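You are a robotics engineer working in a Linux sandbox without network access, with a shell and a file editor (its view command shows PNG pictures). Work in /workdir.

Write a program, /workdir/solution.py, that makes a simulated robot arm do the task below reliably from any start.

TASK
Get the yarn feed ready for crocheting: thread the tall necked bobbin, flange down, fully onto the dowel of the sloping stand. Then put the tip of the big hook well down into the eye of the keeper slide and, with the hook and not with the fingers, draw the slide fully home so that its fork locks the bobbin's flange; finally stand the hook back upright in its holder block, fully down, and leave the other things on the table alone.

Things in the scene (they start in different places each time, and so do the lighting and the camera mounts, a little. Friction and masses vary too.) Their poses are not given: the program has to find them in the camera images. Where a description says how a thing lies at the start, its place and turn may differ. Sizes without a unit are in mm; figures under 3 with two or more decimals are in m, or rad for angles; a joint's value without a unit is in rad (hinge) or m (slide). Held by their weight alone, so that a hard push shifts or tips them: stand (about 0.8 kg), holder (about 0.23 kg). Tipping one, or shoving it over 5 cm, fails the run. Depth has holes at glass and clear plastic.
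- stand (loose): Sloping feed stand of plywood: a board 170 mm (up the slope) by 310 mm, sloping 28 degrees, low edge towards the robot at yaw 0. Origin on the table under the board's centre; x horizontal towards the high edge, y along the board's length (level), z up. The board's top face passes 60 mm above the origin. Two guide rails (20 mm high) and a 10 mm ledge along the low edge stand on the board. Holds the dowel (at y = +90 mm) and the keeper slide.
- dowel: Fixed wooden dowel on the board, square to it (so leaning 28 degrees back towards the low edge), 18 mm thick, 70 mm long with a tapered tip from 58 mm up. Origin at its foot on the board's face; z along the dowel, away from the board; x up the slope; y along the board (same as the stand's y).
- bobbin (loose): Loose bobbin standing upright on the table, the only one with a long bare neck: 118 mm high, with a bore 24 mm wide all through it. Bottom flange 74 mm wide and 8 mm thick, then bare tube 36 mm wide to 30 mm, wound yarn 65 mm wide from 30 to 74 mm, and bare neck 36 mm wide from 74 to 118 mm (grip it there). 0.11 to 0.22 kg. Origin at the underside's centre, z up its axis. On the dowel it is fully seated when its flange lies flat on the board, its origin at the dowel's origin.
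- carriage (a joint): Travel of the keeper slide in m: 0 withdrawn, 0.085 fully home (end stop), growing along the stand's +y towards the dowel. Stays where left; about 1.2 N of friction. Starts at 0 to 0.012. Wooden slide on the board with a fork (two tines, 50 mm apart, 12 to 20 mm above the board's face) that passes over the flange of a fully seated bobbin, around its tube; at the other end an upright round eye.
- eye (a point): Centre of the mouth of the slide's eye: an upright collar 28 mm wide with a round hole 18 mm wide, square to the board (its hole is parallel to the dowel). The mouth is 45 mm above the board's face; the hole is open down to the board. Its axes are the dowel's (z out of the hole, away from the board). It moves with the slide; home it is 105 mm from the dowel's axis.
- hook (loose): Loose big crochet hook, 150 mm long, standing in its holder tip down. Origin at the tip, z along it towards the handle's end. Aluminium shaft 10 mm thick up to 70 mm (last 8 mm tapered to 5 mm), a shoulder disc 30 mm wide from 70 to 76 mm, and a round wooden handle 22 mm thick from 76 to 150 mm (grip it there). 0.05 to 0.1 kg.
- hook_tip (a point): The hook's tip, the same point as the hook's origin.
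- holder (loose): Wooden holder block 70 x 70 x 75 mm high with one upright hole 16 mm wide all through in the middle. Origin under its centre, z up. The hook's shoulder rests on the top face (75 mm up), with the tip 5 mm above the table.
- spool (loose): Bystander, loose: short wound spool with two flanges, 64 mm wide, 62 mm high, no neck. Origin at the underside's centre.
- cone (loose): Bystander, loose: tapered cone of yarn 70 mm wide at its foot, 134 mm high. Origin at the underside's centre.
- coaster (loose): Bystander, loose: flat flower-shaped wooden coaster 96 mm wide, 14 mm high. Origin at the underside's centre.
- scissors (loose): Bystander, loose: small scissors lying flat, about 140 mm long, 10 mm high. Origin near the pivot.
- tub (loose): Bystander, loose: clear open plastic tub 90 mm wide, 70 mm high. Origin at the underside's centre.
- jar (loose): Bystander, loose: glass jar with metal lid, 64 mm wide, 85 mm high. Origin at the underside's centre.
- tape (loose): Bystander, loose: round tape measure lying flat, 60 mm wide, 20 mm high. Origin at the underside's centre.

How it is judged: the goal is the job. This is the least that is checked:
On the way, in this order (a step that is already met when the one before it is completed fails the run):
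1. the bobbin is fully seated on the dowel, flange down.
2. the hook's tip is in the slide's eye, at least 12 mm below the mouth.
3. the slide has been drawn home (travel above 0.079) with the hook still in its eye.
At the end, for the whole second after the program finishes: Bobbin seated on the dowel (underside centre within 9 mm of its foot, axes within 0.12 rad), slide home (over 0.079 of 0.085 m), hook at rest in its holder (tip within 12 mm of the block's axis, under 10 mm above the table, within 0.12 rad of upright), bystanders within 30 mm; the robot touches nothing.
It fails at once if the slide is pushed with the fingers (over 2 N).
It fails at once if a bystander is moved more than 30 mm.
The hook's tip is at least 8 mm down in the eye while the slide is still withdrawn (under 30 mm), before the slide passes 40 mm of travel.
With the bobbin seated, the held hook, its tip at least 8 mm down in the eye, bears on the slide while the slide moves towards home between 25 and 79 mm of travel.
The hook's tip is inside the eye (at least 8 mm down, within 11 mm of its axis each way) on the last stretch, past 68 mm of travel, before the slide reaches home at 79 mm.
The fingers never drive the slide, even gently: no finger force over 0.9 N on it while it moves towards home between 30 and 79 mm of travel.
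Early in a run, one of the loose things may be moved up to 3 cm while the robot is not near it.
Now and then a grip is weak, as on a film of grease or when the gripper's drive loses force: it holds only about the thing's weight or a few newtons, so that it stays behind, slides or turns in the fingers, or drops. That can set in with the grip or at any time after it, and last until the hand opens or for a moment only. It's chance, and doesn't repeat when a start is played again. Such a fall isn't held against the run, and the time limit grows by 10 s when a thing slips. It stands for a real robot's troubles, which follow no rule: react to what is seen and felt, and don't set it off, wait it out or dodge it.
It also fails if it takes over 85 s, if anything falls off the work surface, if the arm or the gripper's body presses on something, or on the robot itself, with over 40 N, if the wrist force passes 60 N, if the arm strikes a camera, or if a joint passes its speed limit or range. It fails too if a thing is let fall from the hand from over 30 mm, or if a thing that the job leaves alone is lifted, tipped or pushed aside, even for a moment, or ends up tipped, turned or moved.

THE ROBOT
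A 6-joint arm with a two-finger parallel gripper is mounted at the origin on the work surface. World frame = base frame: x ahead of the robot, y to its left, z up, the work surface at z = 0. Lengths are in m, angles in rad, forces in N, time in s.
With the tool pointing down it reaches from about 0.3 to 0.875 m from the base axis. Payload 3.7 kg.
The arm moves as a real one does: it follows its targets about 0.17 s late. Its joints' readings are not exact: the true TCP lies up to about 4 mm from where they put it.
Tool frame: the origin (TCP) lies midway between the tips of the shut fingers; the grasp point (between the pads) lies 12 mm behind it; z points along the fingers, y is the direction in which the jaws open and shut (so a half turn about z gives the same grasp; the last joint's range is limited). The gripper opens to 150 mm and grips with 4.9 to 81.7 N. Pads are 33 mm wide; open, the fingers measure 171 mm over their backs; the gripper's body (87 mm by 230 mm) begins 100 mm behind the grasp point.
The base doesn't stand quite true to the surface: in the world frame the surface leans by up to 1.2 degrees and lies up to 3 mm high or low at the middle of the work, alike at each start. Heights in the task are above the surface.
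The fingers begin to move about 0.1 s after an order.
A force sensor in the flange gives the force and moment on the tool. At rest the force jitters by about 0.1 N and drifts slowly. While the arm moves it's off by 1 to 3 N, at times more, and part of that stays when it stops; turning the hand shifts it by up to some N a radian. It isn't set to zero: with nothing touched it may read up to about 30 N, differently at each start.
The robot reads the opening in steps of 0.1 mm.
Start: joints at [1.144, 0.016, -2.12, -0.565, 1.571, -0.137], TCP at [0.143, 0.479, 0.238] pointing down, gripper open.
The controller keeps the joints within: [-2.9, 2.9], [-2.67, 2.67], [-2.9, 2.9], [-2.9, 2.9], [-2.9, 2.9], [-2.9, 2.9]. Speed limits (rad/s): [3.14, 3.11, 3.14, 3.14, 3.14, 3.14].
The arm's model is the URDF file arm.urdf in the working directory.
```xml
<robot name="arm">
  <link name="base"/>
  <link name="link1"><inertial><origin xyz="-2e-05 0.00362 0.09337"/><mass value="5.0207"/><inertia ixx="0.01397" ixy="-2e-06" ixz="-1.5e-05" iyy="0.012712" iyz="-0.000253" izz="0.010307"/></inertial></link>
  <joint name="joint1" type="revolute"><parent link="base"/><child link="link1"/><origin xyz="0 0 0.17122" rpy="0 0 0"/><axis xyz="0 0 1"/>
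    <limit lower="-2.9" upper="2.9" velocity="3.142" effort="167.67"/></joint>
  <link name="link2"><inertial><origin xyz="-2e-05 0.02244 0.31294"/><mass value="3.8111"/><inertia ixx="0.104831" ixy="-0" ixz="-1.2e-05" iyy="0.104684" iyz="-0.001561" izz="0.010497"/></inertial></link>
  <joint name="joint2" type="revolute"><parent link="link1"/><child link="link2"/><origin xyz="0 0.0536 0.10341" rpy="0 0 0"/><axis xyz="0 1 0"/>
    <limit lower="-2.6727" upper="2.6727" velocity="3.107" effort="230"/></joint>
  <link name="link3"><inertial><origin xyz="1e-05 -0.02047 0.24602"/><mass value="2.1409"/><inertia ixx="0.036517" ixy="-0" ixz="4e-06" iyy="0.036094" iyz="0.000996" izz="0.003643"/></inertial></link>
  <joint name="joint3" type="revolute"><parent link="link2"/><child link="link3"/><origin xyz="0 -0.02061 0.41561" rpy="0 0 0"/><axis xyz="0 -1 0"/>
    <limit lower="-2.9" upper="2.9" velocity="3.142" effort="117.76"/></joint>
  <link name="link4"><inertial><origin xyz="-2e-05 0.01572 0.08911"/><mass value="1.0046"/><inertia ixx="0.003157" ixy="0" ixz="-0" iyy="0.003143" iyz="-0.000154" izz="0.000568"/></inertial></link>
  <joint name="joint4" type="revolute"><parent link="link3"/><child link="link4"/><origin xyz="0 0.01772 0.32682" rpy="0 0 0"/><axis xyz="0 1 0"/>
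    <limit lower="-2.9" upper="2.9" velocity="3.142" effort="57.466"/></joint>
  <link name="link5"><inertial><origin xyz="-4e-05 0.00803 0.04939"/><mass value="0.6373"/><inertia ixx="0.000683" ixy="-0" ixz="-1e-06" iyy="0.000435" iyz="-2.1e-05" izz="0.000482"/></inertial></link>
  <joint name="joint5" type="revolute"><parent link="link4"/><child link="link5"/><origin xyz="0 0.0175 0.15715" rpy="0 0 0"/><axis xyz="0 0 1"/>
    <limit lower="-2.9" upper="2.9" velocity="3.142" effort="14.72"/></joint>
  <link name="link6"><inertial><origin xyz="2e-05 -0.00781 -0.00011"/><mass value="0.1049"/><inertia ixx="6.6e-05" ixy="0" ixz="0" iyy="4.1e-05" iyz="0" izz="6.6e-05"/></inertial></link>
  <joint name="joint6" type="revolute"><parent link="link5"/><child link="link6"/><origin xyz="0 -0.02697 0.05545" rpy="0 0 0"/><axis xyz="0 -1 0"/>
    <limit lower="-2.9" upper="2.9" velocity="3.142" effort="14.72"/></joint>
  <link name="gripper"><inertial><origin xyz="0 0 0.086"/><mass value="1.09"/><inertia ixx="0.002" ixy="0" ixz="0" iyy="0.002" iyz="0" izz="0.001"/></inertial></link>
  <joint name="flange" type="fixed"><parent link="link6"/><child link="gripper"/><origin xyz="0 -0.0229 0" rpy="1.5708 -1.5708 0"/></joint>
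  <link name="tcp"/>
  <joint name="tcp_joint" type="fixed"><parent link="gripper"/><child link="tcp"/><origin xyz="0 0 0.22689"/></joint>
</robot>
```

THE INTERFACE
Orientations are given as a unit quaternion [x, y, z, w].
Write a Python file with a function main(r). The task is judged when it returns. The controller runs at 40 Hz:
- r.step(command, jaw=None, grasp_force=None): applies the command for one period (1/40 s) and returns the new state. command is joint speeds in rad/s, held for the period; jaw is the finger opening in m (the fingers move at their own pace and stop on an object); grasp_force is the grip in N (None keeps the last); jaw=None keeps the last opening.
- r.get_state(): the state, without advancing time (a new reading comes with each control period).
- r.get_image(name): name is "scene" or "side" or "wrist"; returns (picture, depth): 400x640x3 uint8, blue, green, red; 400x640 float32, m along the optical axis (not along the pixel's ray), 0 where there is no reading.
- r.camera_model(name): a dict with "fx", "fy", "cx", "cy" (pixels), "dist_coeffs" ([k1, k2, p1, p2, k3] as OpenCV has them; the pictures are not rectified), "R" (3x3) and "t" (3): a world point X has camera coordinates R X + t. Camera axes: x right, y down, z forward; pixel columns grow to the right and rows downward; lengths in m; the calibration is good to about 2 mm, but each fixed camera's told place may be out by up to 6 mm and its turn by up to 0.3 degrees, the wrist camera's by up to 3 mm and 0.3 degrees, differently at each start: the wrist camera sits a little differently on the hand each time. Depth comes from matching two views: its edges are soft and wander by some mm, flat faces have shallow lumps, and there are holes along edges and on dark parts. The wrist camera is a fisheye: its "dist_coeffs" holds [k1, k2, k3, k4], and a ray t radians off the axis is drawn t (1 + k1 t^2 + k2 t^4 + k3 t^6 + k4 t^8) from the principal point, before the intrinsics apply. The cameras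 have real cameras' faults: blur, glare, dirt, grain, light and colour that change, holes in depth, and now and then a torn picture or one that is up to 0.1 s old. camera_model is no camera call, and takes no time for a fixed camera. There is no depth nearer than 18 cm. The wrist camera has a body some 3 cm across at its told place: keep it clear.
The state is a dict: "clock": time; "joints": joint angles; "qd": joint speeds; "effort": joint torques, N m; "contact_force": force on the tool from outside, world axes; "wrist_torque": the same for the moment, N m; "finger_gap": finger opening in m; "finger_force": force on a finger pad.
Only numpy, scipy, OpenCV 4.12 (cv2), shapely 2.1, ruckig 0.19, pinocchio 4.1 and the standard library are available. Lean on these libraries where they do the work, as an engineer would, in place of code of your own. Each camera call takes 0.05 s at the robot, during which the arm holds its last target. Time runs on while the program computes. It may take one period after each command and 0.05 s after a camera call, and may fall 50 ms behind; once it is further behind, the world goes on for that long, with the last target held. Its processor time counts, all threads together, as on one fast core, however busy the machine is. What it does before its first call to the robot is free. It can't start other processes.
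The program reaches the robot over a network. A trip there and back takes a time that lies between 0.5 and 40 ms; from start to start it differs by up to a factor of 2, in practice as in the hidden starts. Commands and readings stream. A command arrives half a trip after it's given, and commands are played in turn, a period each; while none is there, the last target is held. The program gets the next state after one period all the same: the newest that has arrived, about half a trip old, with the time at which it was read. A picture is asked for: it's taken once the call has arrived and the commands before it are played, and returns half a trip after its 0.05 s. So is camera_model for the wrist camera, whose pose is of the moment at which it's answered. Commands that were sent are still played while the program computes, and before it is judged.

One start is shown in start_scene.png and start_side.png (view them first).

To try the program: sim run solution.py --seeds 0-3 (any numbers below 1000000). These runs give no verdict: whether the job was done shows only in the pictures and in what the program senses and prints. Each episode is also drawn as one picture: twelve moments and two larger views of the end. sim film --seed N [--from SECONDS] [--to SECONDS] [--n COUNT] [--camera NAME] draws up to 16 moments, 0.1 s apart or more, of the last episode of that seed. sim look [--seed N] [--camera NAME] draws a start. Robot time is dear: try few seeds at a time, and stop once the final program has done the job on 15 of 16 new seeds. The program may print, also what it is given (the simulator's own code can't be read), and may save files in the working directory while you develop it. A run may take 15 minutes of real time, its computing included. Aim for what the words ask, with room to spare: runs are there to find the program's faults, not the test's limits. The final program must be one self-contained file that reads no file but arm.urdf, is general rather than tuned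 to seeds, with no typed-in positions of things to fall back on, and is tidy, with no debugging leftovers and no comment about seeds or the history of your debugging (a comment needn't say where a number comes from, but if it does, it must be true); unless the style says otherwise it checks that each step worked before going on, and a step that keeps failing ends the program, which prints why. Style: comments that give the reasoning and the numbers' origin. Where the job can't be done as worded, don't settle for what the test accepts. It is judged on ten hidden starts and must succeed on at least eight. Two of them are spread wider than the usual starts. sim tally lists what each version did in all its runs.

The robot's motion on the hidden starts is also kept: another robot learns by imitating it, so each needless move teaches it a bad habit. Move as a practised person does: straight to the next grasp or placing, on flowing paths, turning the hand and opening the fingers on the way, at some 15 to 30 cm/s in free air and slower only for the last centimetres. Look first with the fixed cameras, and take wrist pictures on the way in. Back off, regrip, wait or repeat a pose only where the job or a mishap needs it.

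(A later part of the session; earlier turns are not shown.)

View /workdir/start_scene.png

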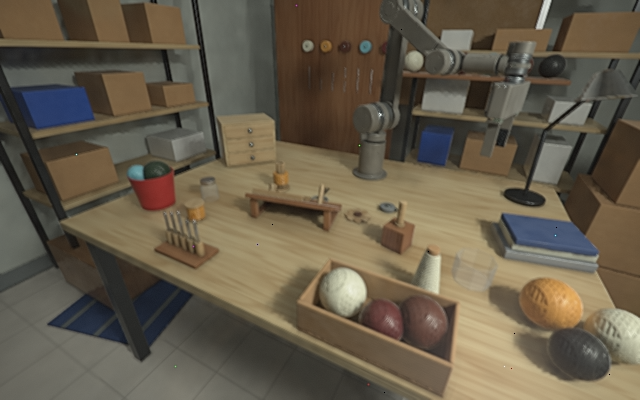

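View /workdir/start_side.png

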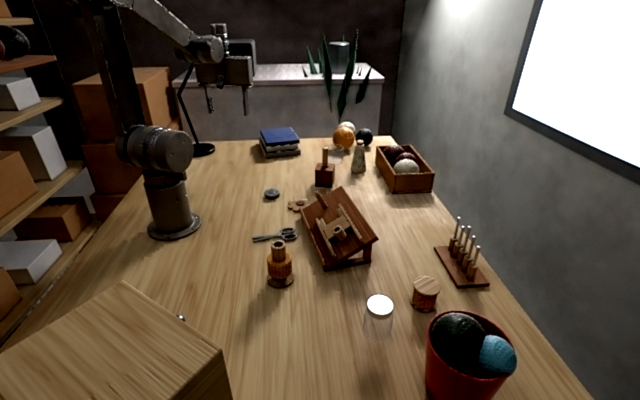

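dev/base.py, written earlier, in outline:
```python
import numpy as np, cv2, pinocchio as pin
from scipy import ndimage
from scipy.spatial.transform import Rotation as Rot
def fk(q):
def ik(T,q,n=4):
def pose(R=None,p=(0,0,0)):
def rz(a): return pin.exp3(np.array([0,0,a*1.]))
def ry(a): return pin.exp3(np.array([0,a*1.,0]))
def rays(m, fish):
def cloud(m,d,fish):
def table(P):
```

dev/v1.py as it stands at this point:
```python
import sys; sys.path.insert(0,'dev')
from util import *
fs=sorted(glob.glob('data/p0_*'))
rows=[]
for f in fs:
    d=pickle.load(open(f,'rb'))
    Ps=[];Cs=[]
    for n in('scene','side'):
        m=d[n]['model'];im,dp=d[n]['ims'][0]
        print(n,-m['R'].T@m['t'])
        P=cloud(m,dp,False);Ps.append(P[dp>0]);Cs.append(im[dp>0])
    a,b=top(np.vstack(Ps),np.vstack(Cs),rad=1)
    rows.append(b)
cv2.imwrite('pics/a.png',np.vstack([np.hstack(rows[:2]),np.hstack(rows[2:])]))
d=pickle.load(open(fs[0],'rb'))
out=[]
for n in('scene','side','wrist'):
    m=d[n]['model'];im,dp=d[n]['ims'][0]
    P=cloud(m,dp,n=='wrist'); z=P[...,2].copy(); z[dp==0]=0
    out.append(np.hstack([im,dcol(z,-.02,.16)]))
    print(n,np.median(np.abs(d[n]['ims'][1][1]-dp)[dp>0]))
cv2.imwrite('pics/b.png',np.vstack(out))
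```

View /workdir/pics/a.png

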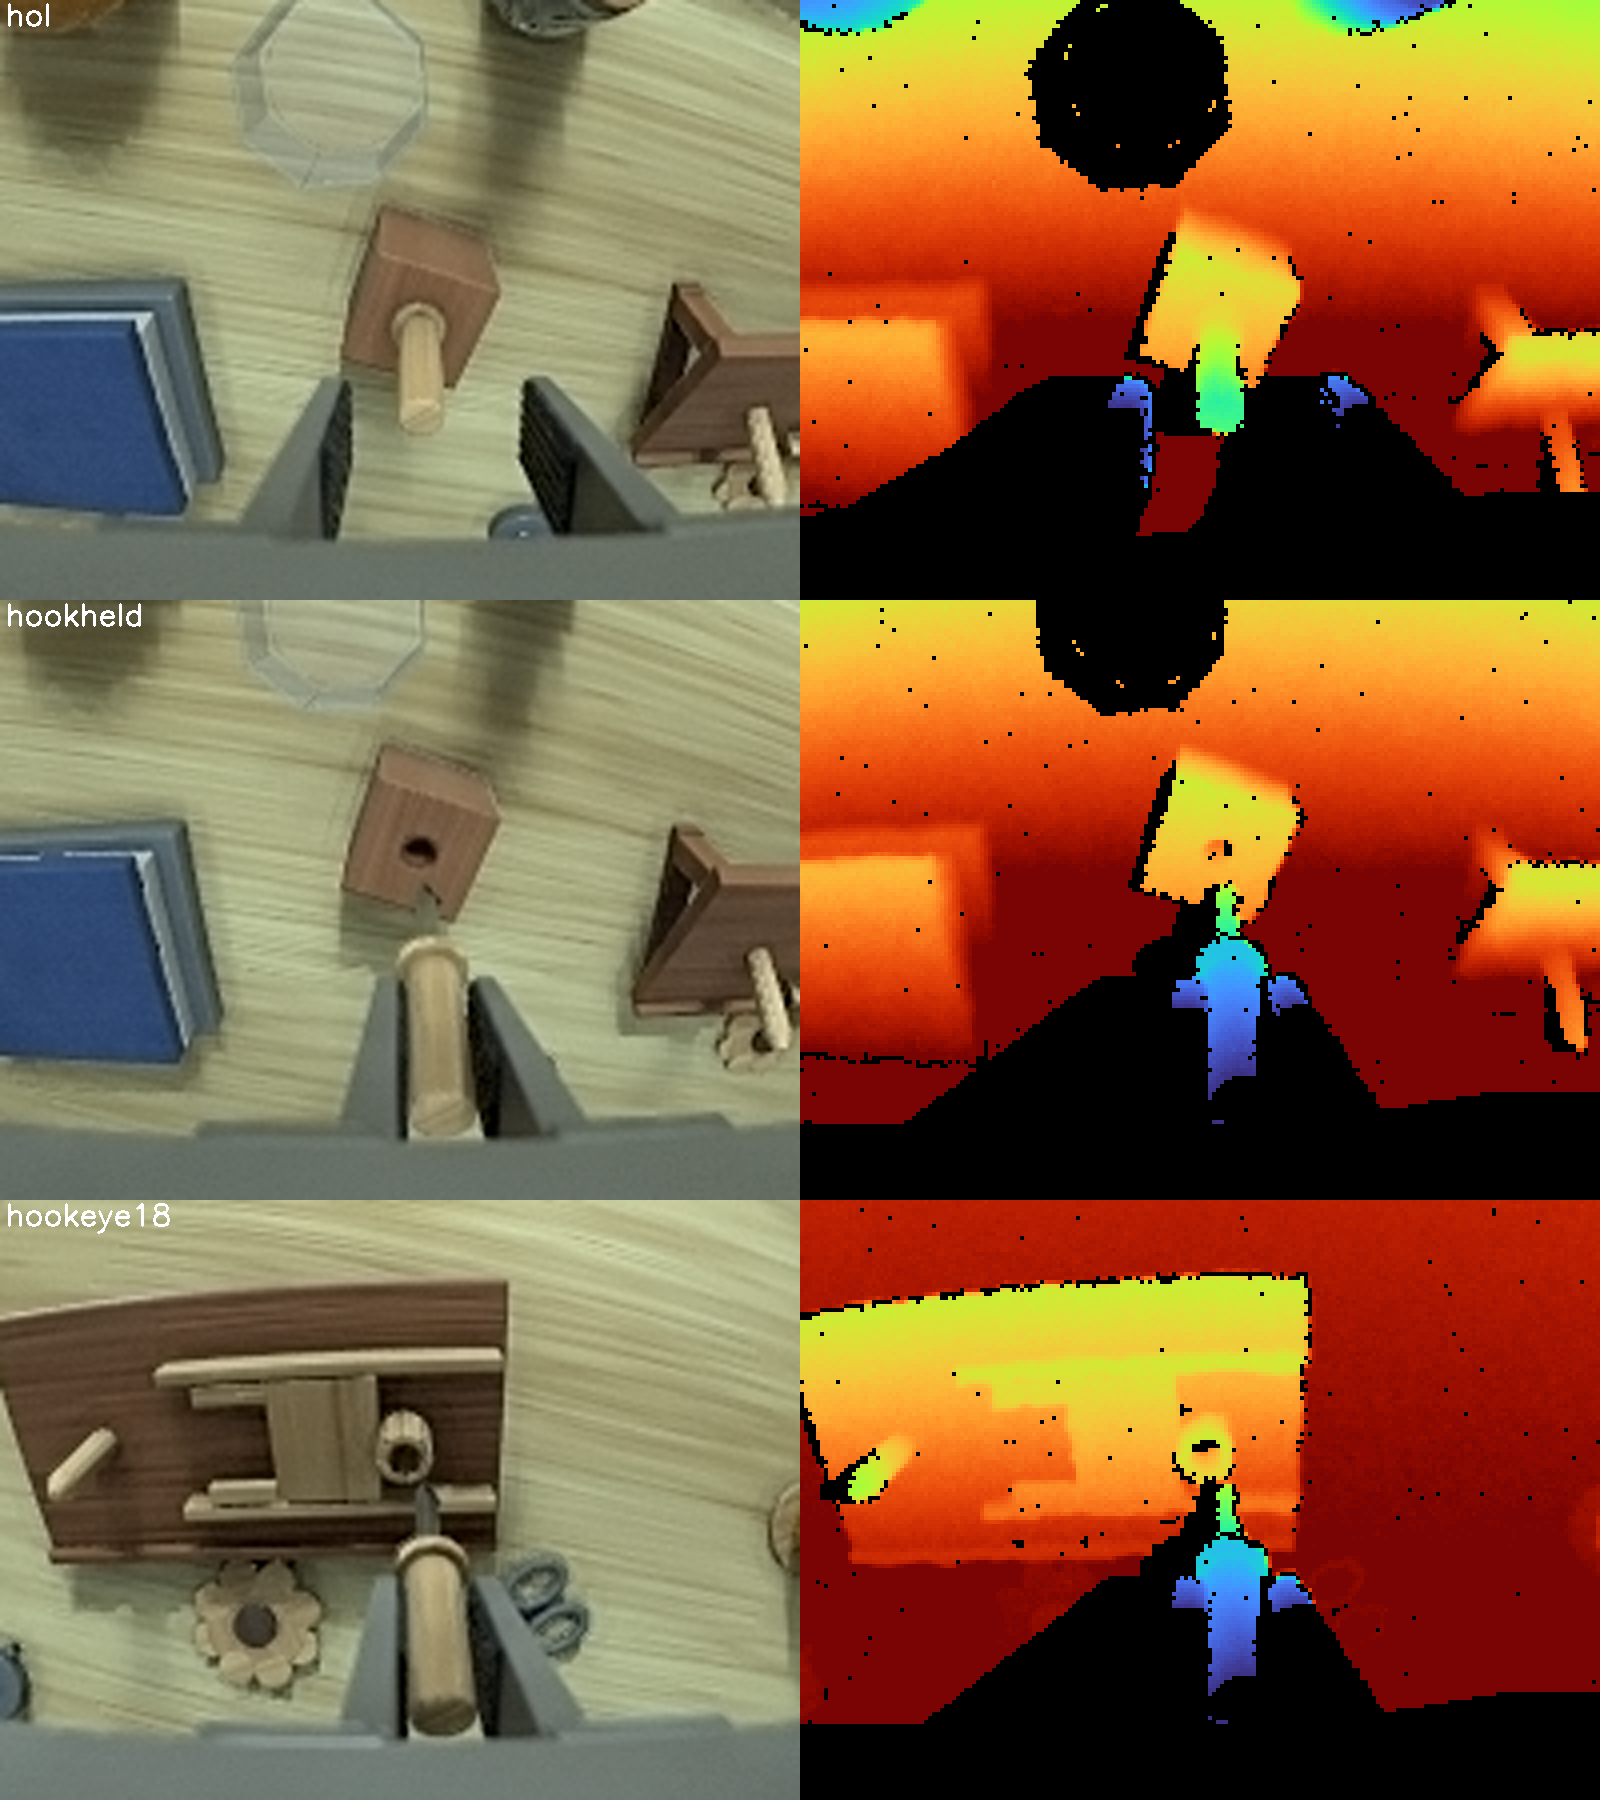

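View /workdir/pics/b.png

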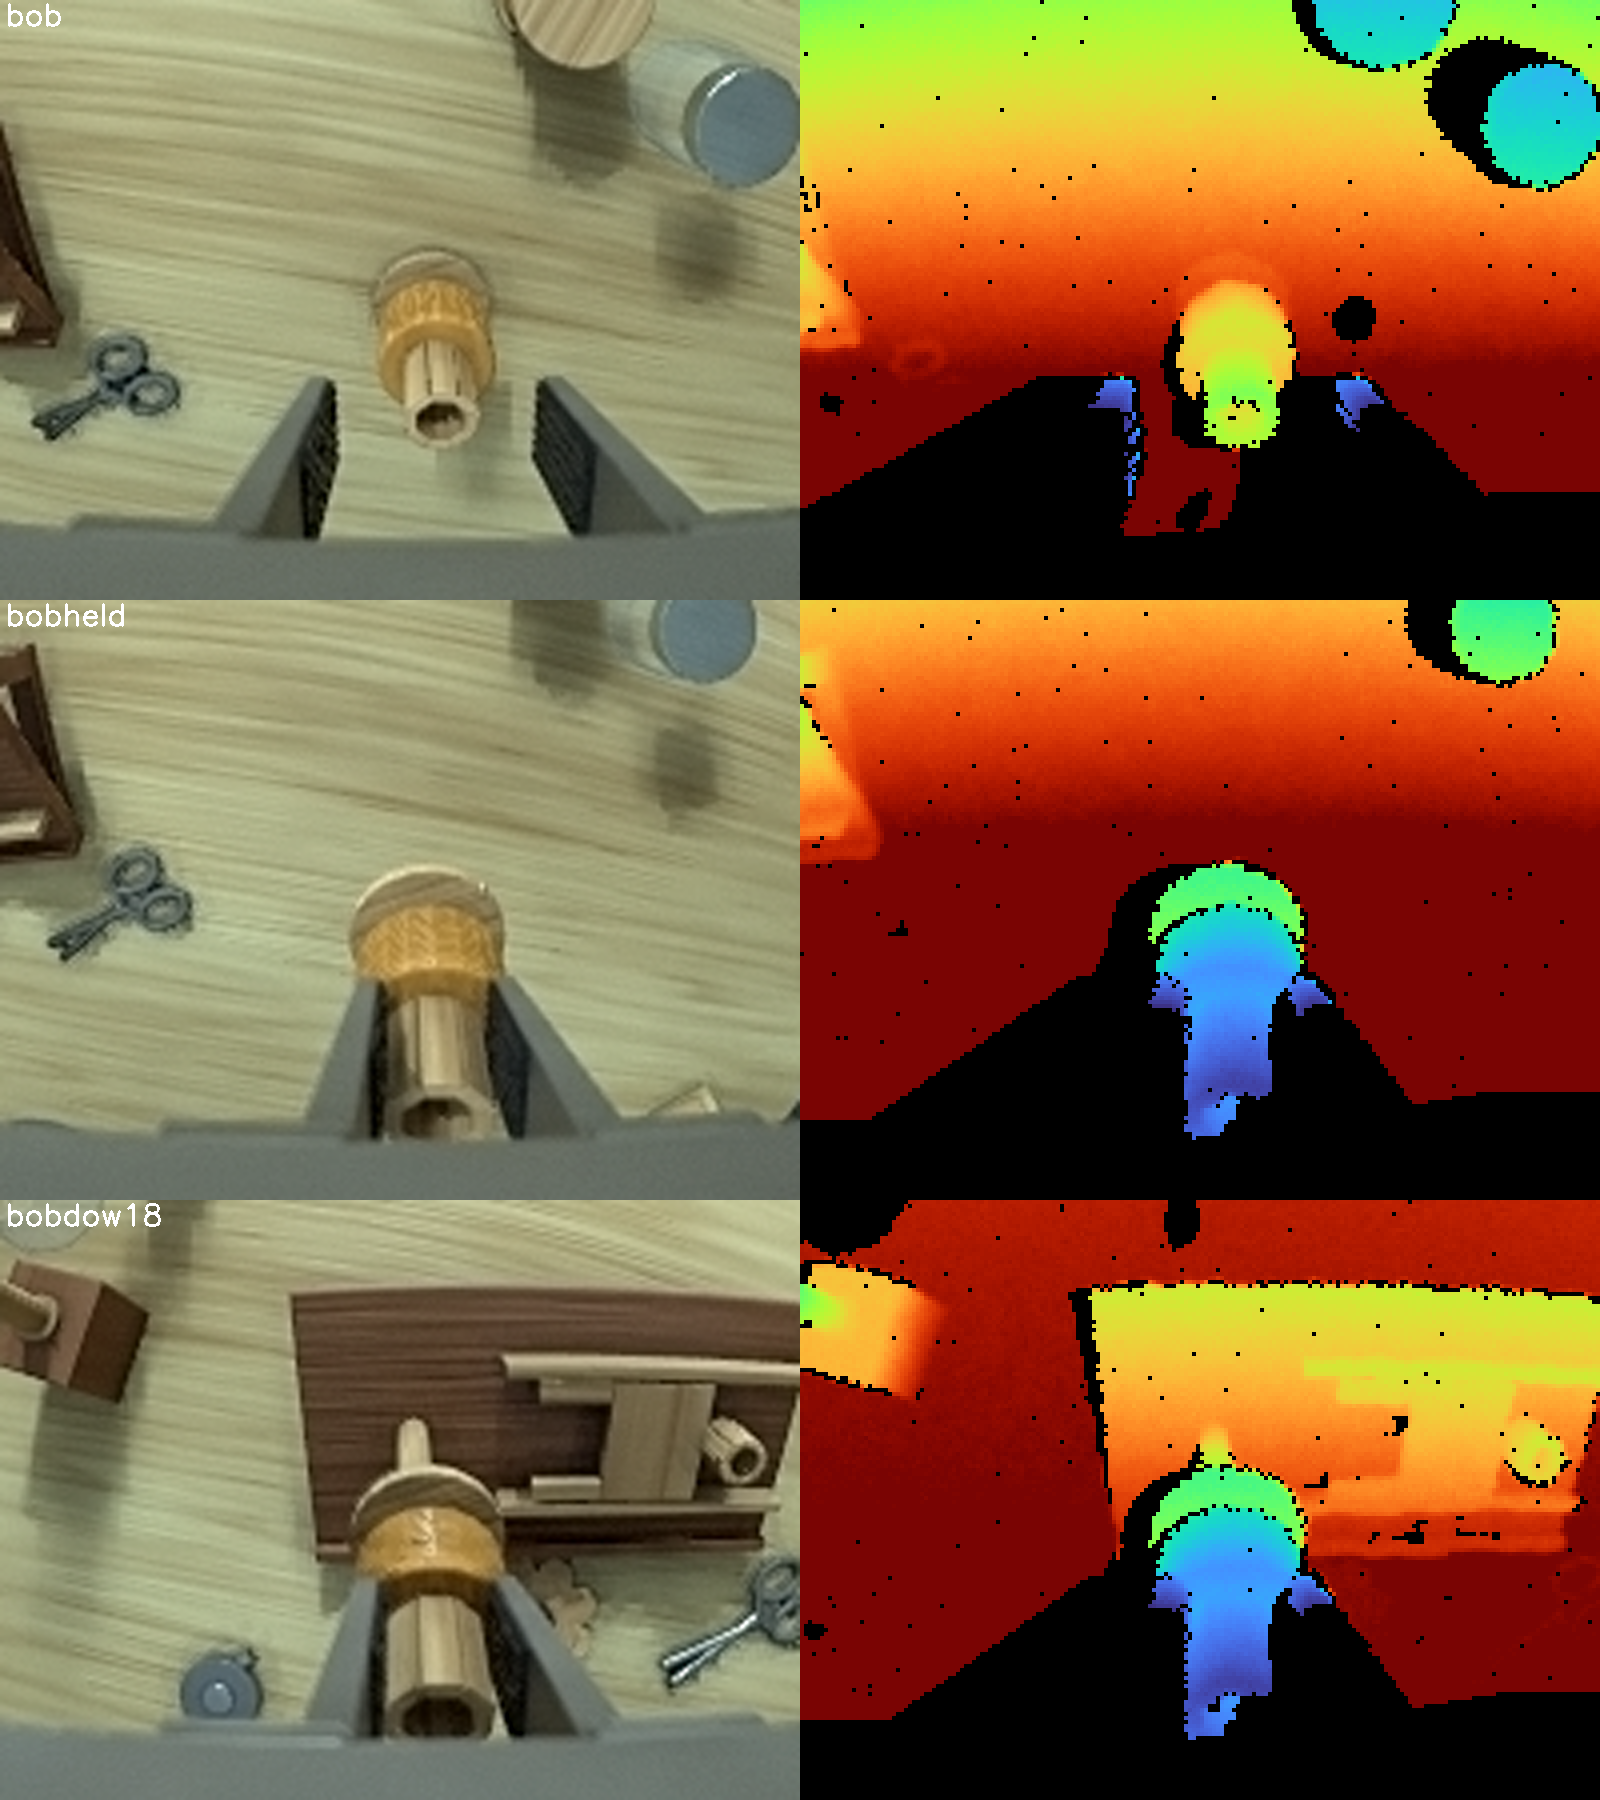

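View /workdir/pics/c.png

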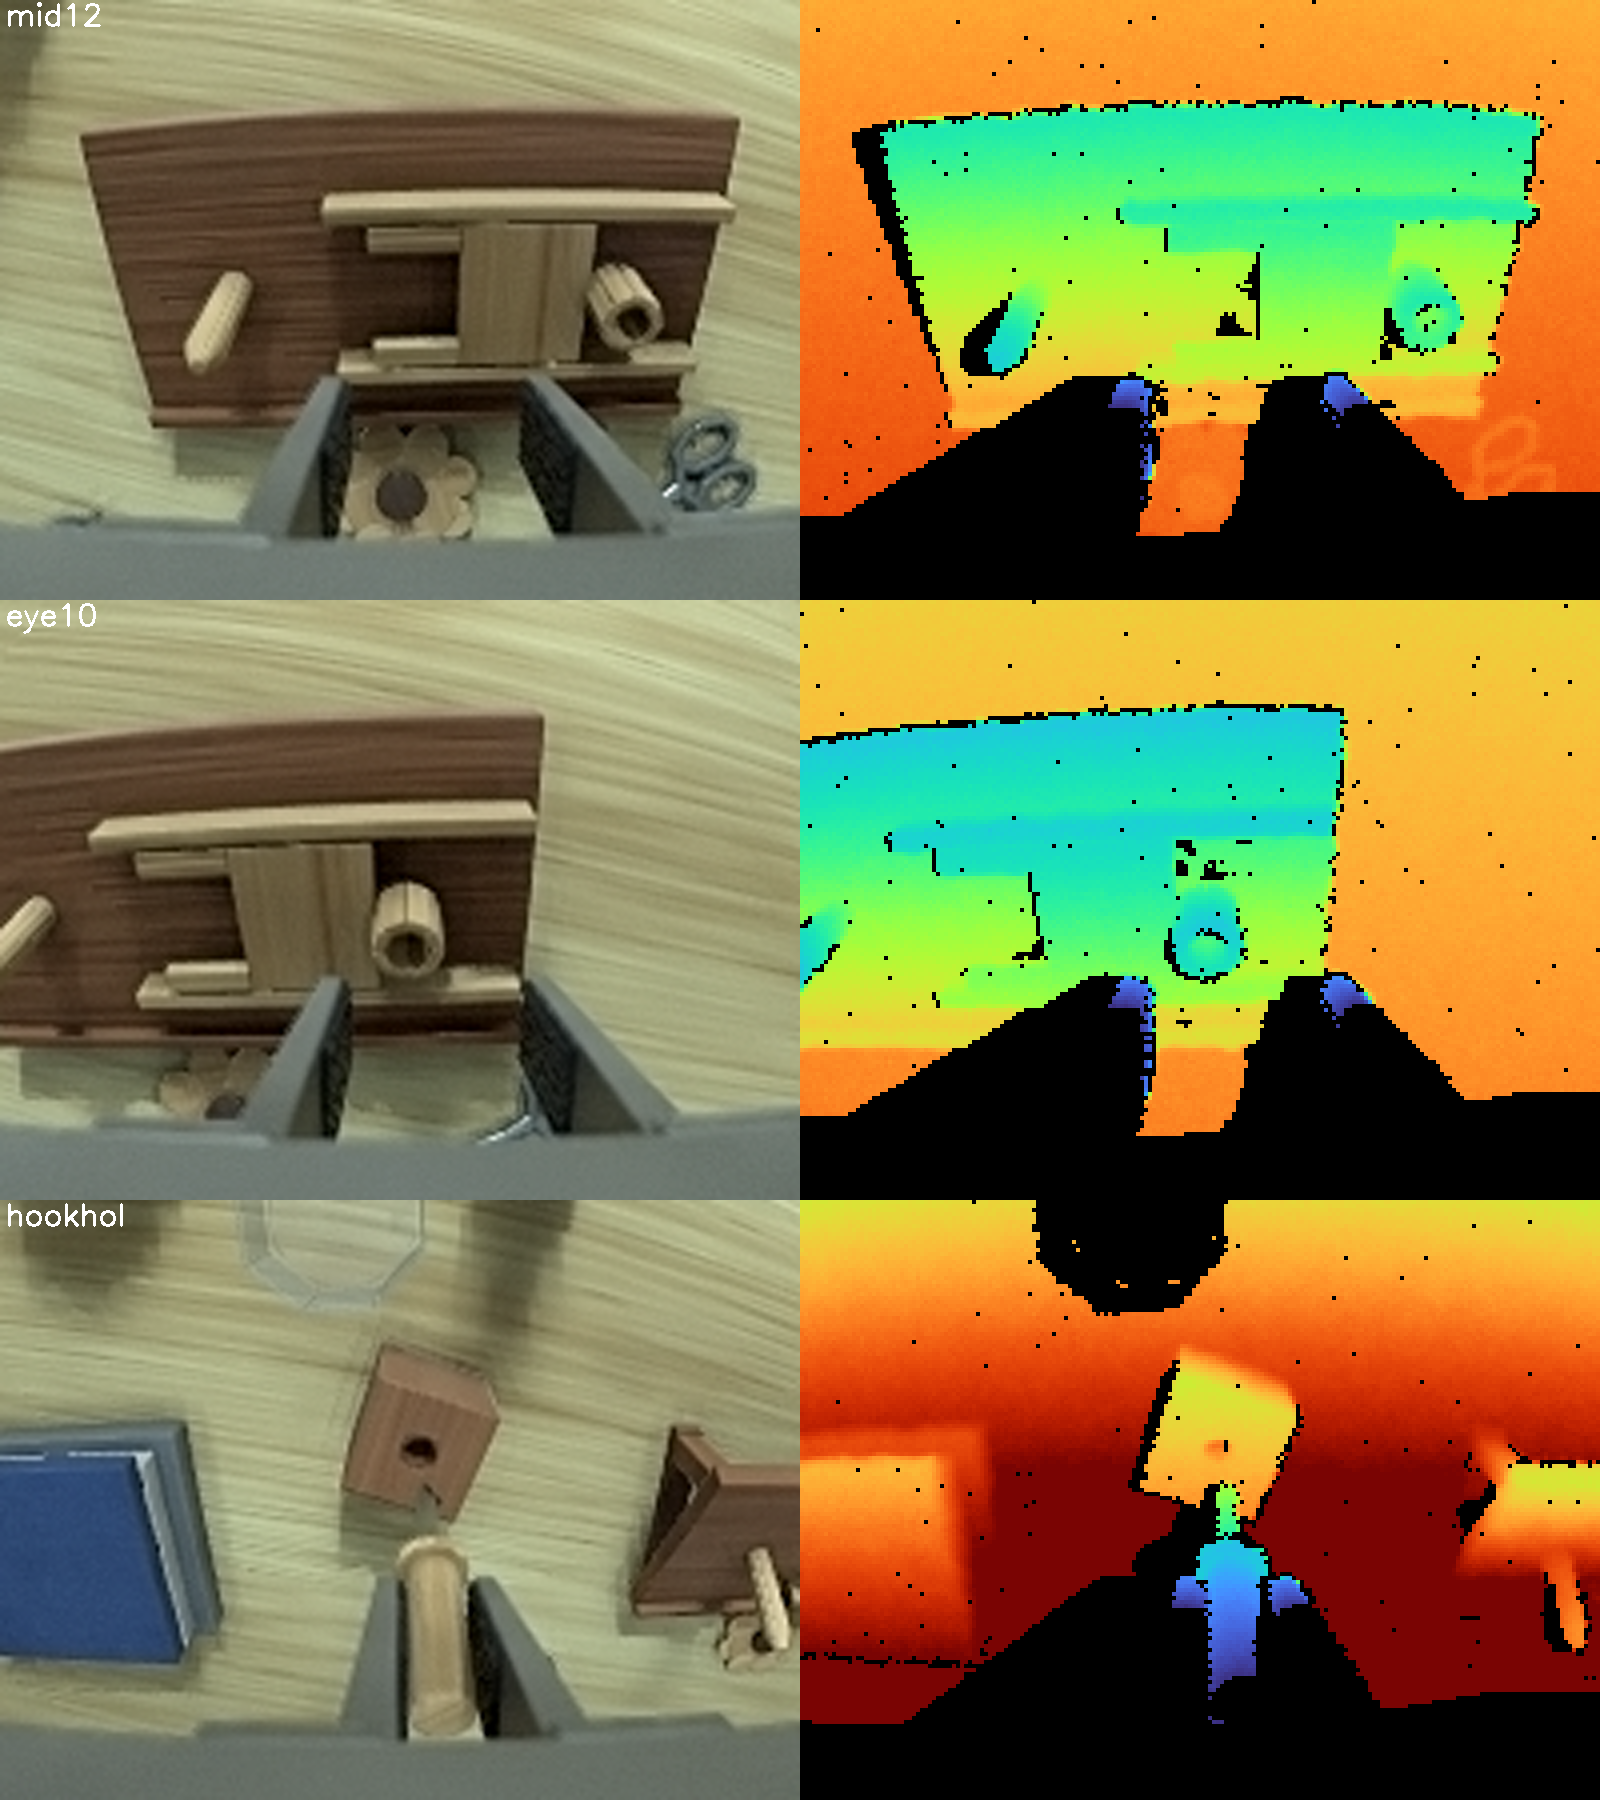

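```bash
cd /workdir; cat > dev/v3.py <<'E'
import sys; sys.path.insert(0,'dev')
from base import *
import pickle
np.set_printoptions(precision=4,suppress=True,linewidth=160)
d=pickle.load(open('data/p1_13859.pkl','rb'))
Rs=rz(d['a'])@ry(-SLOPE);O=np.r_[d['st'][:2],.06+d['c']@np.r_[d['st'][:2],1]]
L=[];C=[]
for n,(im,dp),m,s in d['pics']:
    P=cloud(m,dp,True)[dp>0]; 
    k=(np.hypot(*(P[:,:2]-[.5,0]).T)<.45)
    print(n,table(P[k]),s['finger_gap'],s['finger_force'],s['contact_force'])
    if n in('mid12','eye10'):
        l=(P-O)@Rs; k=(abs(l[:,0])<.08)&(abs(l[:,1])<.14)&(abs(l[:,2])<.012)
        c=table(np.repeat(l[k],7,0));print('  board',c);l[:,2]-=l[:,:2]@c[:2]+c[2];L.append(l);C.append(im[dp>0])
L=np.vstack(L);C=np.vstack(C)
S=4000
img=np.zeros((880+480,1500,3),np.uint8)
for g in np.arange(-.18,.19,.02):
    cv2.line(img,(int(750-g*S),0),(int(750-g*S),1360),(70,70,70));cv2.putText(img,'%d'%round(g*1000),(int(750-g*S),12),0,.4,(255,255,255))
    if abs(g)<.11: cv2.line(img,(0,int(440-g*S)),(1500,int(440-g*S)),(70,70,70));cv2.putText(img,'%d'%round(g*1000),(0,int(440-g*S)),0,.4,(255,255,255))
    if -.021<g<.09: cv2.line(img,(0,int(1260-g*S)),(1500,int(1260-g*S)),(70,70,70))
k=(abs(L[:,0])<.11)&(abs(L[:,1])<.18)&(L[:,2]>-.015)&(L[:,2]<.08);L=L[k];L=L[np.argsort(L[:,2])]
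col=cv2.applyColorMap(np.clip((L[:,2]+.01)/.08*255,0,255).astype(np.uint8)[:,None],cv2.COLORMAP_TURBO)[:,0]
for p,c in zip(L,col):
    cv2.circle(img,(int(750-p[1]*S),int(440-p[0]*S)),2,c.tolist(),-1)
    if abs(p[0])<.02: cv2.circle(img,(int(750-p[1]*S),int(1260-p[2]*S)),1,c.tolist(),-1)
cv2.imwrite('pics/a.png',img)
log=d['log'];q=np.array([l[0] for l in log]);qm=np.array([l[1]['joints'] for l in log]);F=np.array([l[1]['contact_force'] for l in log])
for i in range(0,420,6): print(i,round(log[i][1]['clock'],2),fk(q[i])[:3,3],(fk(qm[i])[:3,3]-fk(q[i])[:3,3])*1000,F[i].round(2),log[i][1]['wrist_torque'].round(3),log[i][1]['finger_gap'],round(log[i][1]['finger_force'],1))
E
python3 dev/v3.py
```

View /workdir/pics/a.png

```text
hol [-0.0209 -0.0069  0.0104] 0.060000000000000005 0.0 [-1.9244 -5.3093 -1.9359]
hol [-0.0217 -0.0064  0.0108] 0.060000000000000005 0.0 [-2.1681 -5.1193 -2.2016]
hol2 [-0.0218 -0.007   0.011 ] 0.060000000000000005 0.0 [-1.2826 -4.7796 -2.1786]
hol2 [-0.0214 -0.007   0.0108] 0.060000000000000005 0.0 [-1.8712 -4.9266 -2.2352]
hol3 [-0.021  -0.007   0.0106] 0.060000000000000005 0.0 [-1.4032 -5.0207 -1.2407]
hookheld0 [-0.0203 -0.0063  0.0101] 0.0213 39.96816771417798 [-1.8198 -5.4234 -1.227 ]
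hookheld [-0.0209 -0.0066  0.0102] 0.0213 39.970246827142546 [-1.2598 -5.5705 -2.569 ]
hookheld [-0.021  -0.0068  0.0104] 0.0213 39.96998202535906 [-1.2882 -5.654  -2.2812]
hookeye21 [-0.022  -0.0083  0.0086] 0.0213 39.96946111888974 [-2.4274 -6.0975 -3.3515]
hookeye21 [-0.0221 -0.0082  0.0087] 0.0213 39.970064769586315 [-2.4952 -6.0335 -3.6056]
hookeye18 [-0.0225 -0.0085  0.009 ] 0.0213 39.969798612291925 [-3.1254 -5.7108 -2.0696]
hookeye18 [-0.0226 -0.0083  0.0089] 0.0213 39.97022574709263 [-3.5806 -5.731  -2.2364]
hookhol [-0.021  -0.0073  0.0103] 0.0213 39.970258708053734 [-2.4721 -5.9806 -2.9798]
hookhol [-0.0209 -0.0074  0.0103] 0.0213 39.96999297072762 [-2.3473 -5.9035 -3.0175]
mid12 [-0.0217 -0.0096  0.0096] 0.060000000000000005 0.0 [-2.8383 -5.5671 -2.5   ]
  board [-0.0258  0.0065  0.0072]
mid12 [-0.0217 -0.0096  0.0096] 0.060000000000000005 0.0 [-2.9067 -5.4415 -2.5717]
  board [-0.0267  0.0065  0.0072]
eye10 [-0.0223 -0.0086  0.0099] 0.060000000000000005 0.0 [-2.8992 -4.8816 -2.1909]
  board [-0.0271  0.0073  0.0076]
eye10 [-0.0221 -0.0084  0.0098] 0.060000000000000005 0.0 [-2.7581 -5.3132 -2.081 ]
  board [-0.027   0.0073  0.0077]
bob [-0.0237 -0.0025  0.0135] 0.07 0.0 [-1.0536 -4.5673 -1.7614]
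bob [-0.0238 -0.0028  0.0135] 0.07 0.0 [-1.3678 -4.8488 -1.7018]
bob2 [-0.0237 -0.0027  0.0135] 0.07 0.0 [-1.0514 -5.4388 -2.0756]
bob2 [-0.0235 -0.0026  0.0134] 0.07 0.0 [-0.9796 -5.5332 -2.0142]
bob3 [-0.024  -0.0023  0.0138] 0.07 0.0 [-1.5197 -5.2516 -1.799 ]
bobheld0 [-0.0239 -0.0024  0.0138] 0.035 39.99645004835202 [-0.8985 -5.0823 -1.1072]
bobheld [-0.023  -0.0027  0.0129] 0.035 39.99646678593763 [-1.7515 -5.1071 -4.2749]
bobdow22 [-0.021  -0.0106  0.0086] 0.035 39.98890196167963 [-3.0456 -5.9264 -4.9114]
bobdow22 [-0.0208 -0.0108  0.0085] 0.035 39.98890570228809 [-3.1418 -6.2118 -4.6946]
bobdow18 [-0.0215 -0.0107  0.009 ] 0.035 39.988477083113594 [-2.8385 -6.0093 -4.4487]
bobdow18 [-0.0213 -0.0107  0.009 ] 0.035 39.9892211030658 [-2.8414 -6.1229 -4.2942]
0 0.2 [0.1428 0.479  0.2383] [-0.0067  0.0181  0.025 ] [ 0.53 -5.77 -2.6 ] [-0.069  0.018 -0.041] 0.15 0.0
6 0.35 [0.1441 0.4788 0.2382] [-1.2975  0.2849  0.2541] [ 0.64 -5.52 -2.23] [-0.062  0.027 -0.056] 0.1428 0.0
12 0.5 [0.1505 0.4777 0.2374] [-6.0569  1.4553  1.7231] [ 0.36 -5.06 -1.83] [-0.062  0.044 -0.056] 0.1178 0.0
18 0.65 [0.1643 0.4753 0.2356] [-13.4461   2.625    2.796 ] [ 0.32 -4.85 -2.76] [-0.063  0.053 -0.056] 0.0913 0.0
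24 0.8 [0.1866 0.4716 0.2327] [-22.0379   4.0132   3.3784] [-0.35 -5.85 -2.35] [-0.04   0.044 -0.055] 0.0654 0.0
30 0.95 [0.217  0.4664 0.2287] [-30.5513   5.5821   4.3312] [-0.17 -5.04 -2.32] [-0.031  0.029 -0.057] 0.060200000000000004 0.0
36 1.1 [0.2541 0.4601 0.2239] [-38.1108   7.0067   5.3511] [-1.19 -5.6  -2.68] [-0.017  0.014 -0.074] 0.060000000000000005 0.0
42 1.25 [0.2959 0.4531 0.2185] [-43.5814   8.0816   6.1477] [-0.33 -5.69 -1.78] [ 0.014 -0.066 -0.059] 0.060000000000000005 0.0
48 1.4 [0.3397 0.4457 0.2128] [-46.3489   8.6799   6.5919] [ 0.31 -5.56 -2.76] [ 0.026 -0.109 -0.095] 0.060000000000000005 0.0
54 1.55 [0.3828 0.4384 0.2072] [-46.1013   8.6828   6.6196] [-0.75 -4.81 -2.07] [ 0.056 -0.178 -0.086] 0.060000000000000005 0.0
60 1.7 [0.4225 0.4316 0.2021] [-42.8883   8.0243   6.1361] [-1.7  -6.43 -2.64] [ 0.045 -0.246 -0.083] 0.060000000000000005 0.0
66 1.85 [0.4565 0.4259 0.1976] [-36.9949   6.7969   5.2485] [-0.19 -5.07 -0.01] [ 0.044 -0.302 -0.081] 0.060000000000000005 0.0
72 2.0 [0.483  0.4214 0.1942] [-29.1105   5.1535   4.0062] [-0.8  -5.46 -2.24] [ 0.03  -0.356 -0.071] 0.060000000000000005 0.0
78 2.15 [0.501  0.4184 0.1919] [-20.1264   3.3043   2.5771] [-0.92 -4.31 -2.53] [ 0.027 -0.38  -0.069] 0.060000000000000005 0.0
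84 2.3 [0.5109 0.4167 0.1906] [-11.2523   1.5157   1.1798] [-0.62 -5.06 -1.88] [ 0.021 -0.394 -0.081] 0.060000000000000005 0.0
90 2.45 [0.5143 0.4161 0.1901] [-4.1518  0.19    0.1334] [-1.26 -5.68 -1.96] [ 0.02  -0.404 -0.071] 0.060000000000000005 0.0
96 2.6 [0.5146 0.4161 0.1901] [-0.9078 -0.0321 -0.0165] [-1.74 -5.19 -2.35] [ 0.024 -0.386 -0.057] 0.060000000000000005 0.0
102 2.75 [0.5146 0.4161 0.1901] [-0.3409  0.1589  0.2548] [-1.76 -5.32 -2.18] [ 0.039 -0.365 -0.062] 0.060000000000000005 0.0
108 2.9 [0.5146 0.4161 0.1901] [-0.1639  0.235   0.3152] [-2.17 -5.13 -2.36] [ 0.015 -0.368 -0.087] 0.060000000000000005 0.0
114 3.16 [0.5145 0.416  0.1898] [0.1928 0.174  0.4405] [-2.02 -5.23 -2.17] [ 0.024 -0.364 -0.069] 0.060000000000000005 0.0
120 3.31 [0.5099 0.4151 0.1783] [ 4.6793  1.1145 10.9681] [-2.12 -4.86 -1.27] [ 0.03  -0.354 -0.063] 0.060000000000000005 0.0
126 3.46 [0.5023 0.4135 0.1591] [ 8.5575  1.1958 18.0726] [-1.31 -5.8  -0.6 ] [ 0.006 -0.394 -0.09 ] 0.060000000000000005 0.0
132 3.61 [0.4999 0.413  0.153 ] [ 3.2477 -0.5298  7.1309] [-1.51 -5.39 -3.32] [ 0.022 -0.388 -0.061] 0.060000000000000005 0.0
138 3.76 [0.4999 0.413  0.153 ] [ 0.5462 -0.5787  0.7602] [-1.45 -5.02 -2.93] [ 0.028 -0.385 -0.062] 0.060000000000000005 0.0
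144 3.91 [0.4999 0.413  0.153 ] [0.7315 0.0375 0.289 ] [-1.83 -4.98 -1.73] [ 0.025 -0.381 -0.073] 0.060000000000000005 0.0
150 4.06 [0.4999 0.413  0.153 ] [0.4974 0.1627 0.258 ] [-1.56 -4.85 -1.97] [ 0.036 -0.374 -0.07 ] 0.060000000000000005 0.0
156 4.32 [0.498  0.4126 0.1482] [2.1744 0.596  4.755 ] [-1.49 -5.07 -1.82] [ 0.027 -0.378 -0.059] 0.060000000000000005 0.0
162 4.47 [0.4908 0.411  0.1298] [ 7.7303  2.0061 18.011 ] [-1.23 -5.5  -1.3 ] [ 0.028 -0.387 -0.068] 0.060000000000000005 0.0
168 4.62 [0.4835 0.4095 0.1115] [ 8.1869  1.9946 20.5078] [-1.23 -5.68 -1.29] [ 0.022 -0.377 -0.092] 0.060000000000000005 0.0
174 4.77 [0.4816 0.4091 0.1067] [2.4761 0.3857 8.1801] [-1.55 -5.37 -1.94] [ 0.03  -0.385 -0.078] 0.060000000000000005 0.0
180 4.92 [0.4816 0.4091 0.1067] [0.441  0.1098 1.8637] [-1.56 -5.74 -1.96] [ 0.01  -0.393 -0.078] 0.060000000000000005 0.0
186 5.07 [0.4816 0.4091 0.1067] [0.7958 0.4048 1.176 ] [-1.49 -6.07 -1.36] [ 0.021 -0.382 -0.085] 0.060000000000000005 0.0
192 5.22 [0.4816 0.4091 0.1067] [0.5429 0.2622 0.6371] [-1.3  -5.26 -1.09] [ 0.034 -0.393 -0.076] 0.060000000000000005 0.0
198 5.42 [0.4816 0.4091 0.1067] [0.3515 0.1248 0.2586] [-1.19 -5.31 -1.17] [ 0.031 -0.396 -0.072] 0.0562 0.0
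204 5.57 [0.4816 0.4091 0.1067] [0.2697 0.0848 0.1364] [-1.26 -5.19 -0.79] [ 0.034 -0.388 -0.078] 0.0322 0.0
210 5.72 [0.4816 0.4091 0.1067] [0.0941 0.2638 0.1199] [-1.77 -5.23 -1.24] [ 0.04  -0.413 -0.073] 0.0213 40.0
216 5.87 [0.4816 0.4091 0.1067] [0.0905 0.2563 0.1202] [-1.43 -5.24 -1.12] [ 0.036 -0.42  -0.078] 0.0213 40.0
222 6.02 [0.4816 0.4091 0.1067] [0.0931 0.2601 0.1342] [-1.68 -5.22 -1.34] [ 0.031 -0.412 -0.071] 0.0213 40.0
228 6.17 [0.4816 0.4091 0.1067] [0.0897 0.2689 0.1201] [-1.87 -5.55 -1.28] [ 0.035 -0.423 -0.075] 0.0213 40.0
234 6.32 [0.4816 0.4091 0.1067] [0.0934 0.2563 0.1393] [-1.87 -5.48 -1.4 ] [ 0.022 -0.424 -0.076] 0.0213 40.0
240 6.53 [0.4816 0.4091 0.1069] [ 0.0723  0.2566 -0.0688] [-1.65 -5.57 -1.27] [ 0.047 -0.414 -0.082] 0.0213 40.0
246 6.67 [0.4816 0.4091 0.1108] [ 0.0999  0.2555 -4.0112] [-1.65 -5.4  -1.34] [ 0.031 -0.429 -0.078] 0.0213 40.0
252 6.83 [0.4816 0.4091 0.1222] [ -0.9229  -0.3437 -12.9108] [-1.67 -4.25 -3.76] [ 0.218 -0.49  -0.112] 0.0213 40.0
258 6.97 [0.4816 0.4091 0.1407] [ -0.4251  -0.059  -19.2794] [-1.76 -4.95 -2.92] [ 0.044 -0.468 -0.068] 0.0213 40.0
264 7.12 [0.4816 0.4091 0.163 ] [  0.1795   0.2781 -22.8308] [-2.04 -5.03 -2.08] [ 0.019 -0.446 -0.089] 0.0213 40.0
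270 7.28 [0.4816 0.4091 0.1844] [  0.4312   0.4358 -22.6781] [-1.09 -6.32 -3.21] [ 0.027 -0.452 -0.072] 0.0213 40.0
276 7.42 [0.4816 0.4091 0.2008] [  0.7052   0.5569 -17.8521] [-2.03 -5.7  -2.7 ] [ 0.027 -0.431 -0.075] 0.0213 40.0
282 7.58 [0.4816 0.4091 0.2096] [  0.8014   0.6332 -10.1315] [-1.7  -5.64 -2.12] [ 0.037 -0.423 -0.08 ] 0.0213 40.0
288 7.72 [0.4816 0.4091 0.2117] [ 0.4739  0.4069 -3.463 ] [-0.95 -5.66 -2.12] [ 0.031 -0.443 -0.068] 0.0213 40.0
294 7.88 [0.4816 0.4091 0.2117] [ 0.0771  0.1426 -1.0029] [-1.11 -5.5  -2.74] [ 0.02  -0.452 -0.067] 0.0213 40.0
300 8.03 [0.4816 0.4091 0.2117] [-0.1056  0.0446 -0.5909] [-1.21 -5.62 -2.71] [ 0.029 -0.452 -0.073] 0.0213 40.0
306 8.18 [0.4816 0.4091 0.2117] [ 0.015   0.0769 -0.2639] [-1.08 -5.48 -2.22] [ 0.029 -0.449 -0.075] 0.0213 40.0
312 8.43 [0.4815 0.4087 0.2117] [ 0.1534  0.4745 -0.0211] [-1.43 -5.86 -2.56] [ 0.024 -0.431 -0.09 ] 0.0213 40.0
318 8.57 [0.481  0.4056 0.2118] [0.481  3.3305 0.3316] [-1.49 -5.6  -2.67] [ 0.062 -0.43  -0.092] 0.0213 40.0
324 8.72 [0.4795 0.3972 0.2121] [ 1.2562  8.4699 -0.1127] [-1.34 -4.87 -3.11] [ 0.071 -0.428 -0.077] 0.0213 40.0
330 8.88 [0.4769 0.3823 0.2127] [ 2.5961 14.8894 -0.5682] [-1.61 -5.13 -2.49] [ 0.065 -0.449 -0.095] 0.0213 40.0
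336 9.03 [0.4731 0.3602 0.2135] [ 4.0749 22.3313 -0.746 ] [-1.47 -5.84 -3.28] [ 0.081 -0.402 -0.1  ] 0.0213 40.0
342 9.18 [0.468  0.3312 0.2145] [ 5.4939 29.8864 -0.9783] [-0.99 -4.54 -2.79] [ 0.072 -0.393 -0.085] 0.0213 40.0
348 9.32 [0.4618 0.2961 0.2158] [ 6.8374 36.6895 -1.0985] [-1.97 -4.8  -2.39] [ 0.058 -0.344 -0.087] 0.0213 40.0
354 9.47 [0.4548 0.2561 0.2173] [ 7.8948 42.1802 -1.1599] [-2.19 -5.15 -3.03] [ 0.031 -0.293 -0.092] 0.0213 40.0
360 9.62 [0.4473 0.213  0.2189] [ 8.6524 45.9079 -1.1775] [-1.93 -6.12 -1.84] [ 0.013 -0.261 -0.084] 0.0213 40.0
366 9.78 [0.4395 0.1686 0.2205] [ 9.0247 47.6897 -1.1758] [-2.79 -5.9  -2.1 ] [ 0.005 -0.175 -0.086] 0.0213 40.0
372 9.93 [0.4319 0.1248 0.2221] [ 8.9868 47.3931 -1.1192] [-2.48 -5.55 -3.32] [-0.024 -0.117 -0.086] 0.0213 40.0
378 10.07 [0.4247 0.0836 0.2236] [ 8.4841 45.0841 -1.0742] [-1.21 -5.71 -2.66] [-0.038 -0.054 -0.09 ] 0.0213 40.0
384 10.22 [0.4182 0.0467 0.225 ] [ 7.6189 40.632  -0.9923] [-2.39 -5.9  -2.64] [-0.07   0.025 -0.09 ] 0.0213 40.0
390 10.38 [0.4128 0.0155 0.2261] [ 6.3927 34.7785 -0.8744] [-2.18 -6.06 -2.84] [-0.083  0.074 -0.089] 0.0213 40.0
396 10.53 [ 0.4085 -0.0089  0.227 ] [ 4.9423 27.7807 -0.6998] [-3.03 -6.69 -3.42] [-0.082  0.11  -0.092] 0.0213 40.0
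402 10.68 [ 0.4054 -0.0262  0.2277] [ 3.3915 20.1572 -0.479 ] [-3.39 -6.51 -3.31] [-0.105  0.143 -0.103] 0.0213 40.0
408 10.82 [ 0.4036 -0.0366  0.2281] [ 1.9335 12.6309 -0.2356] [-3.12 -4.63 -3.08] [-0.079  0.168 -0.081] 0.0213 40.0
414 10.97 [ 0.4028 -0.0413  0.2282] [1.0039 6.3509 0.0101] [-2.44 -5.68 -2.5 ] [-0.083  0.184 -0.079] 0.0213 40.0
```

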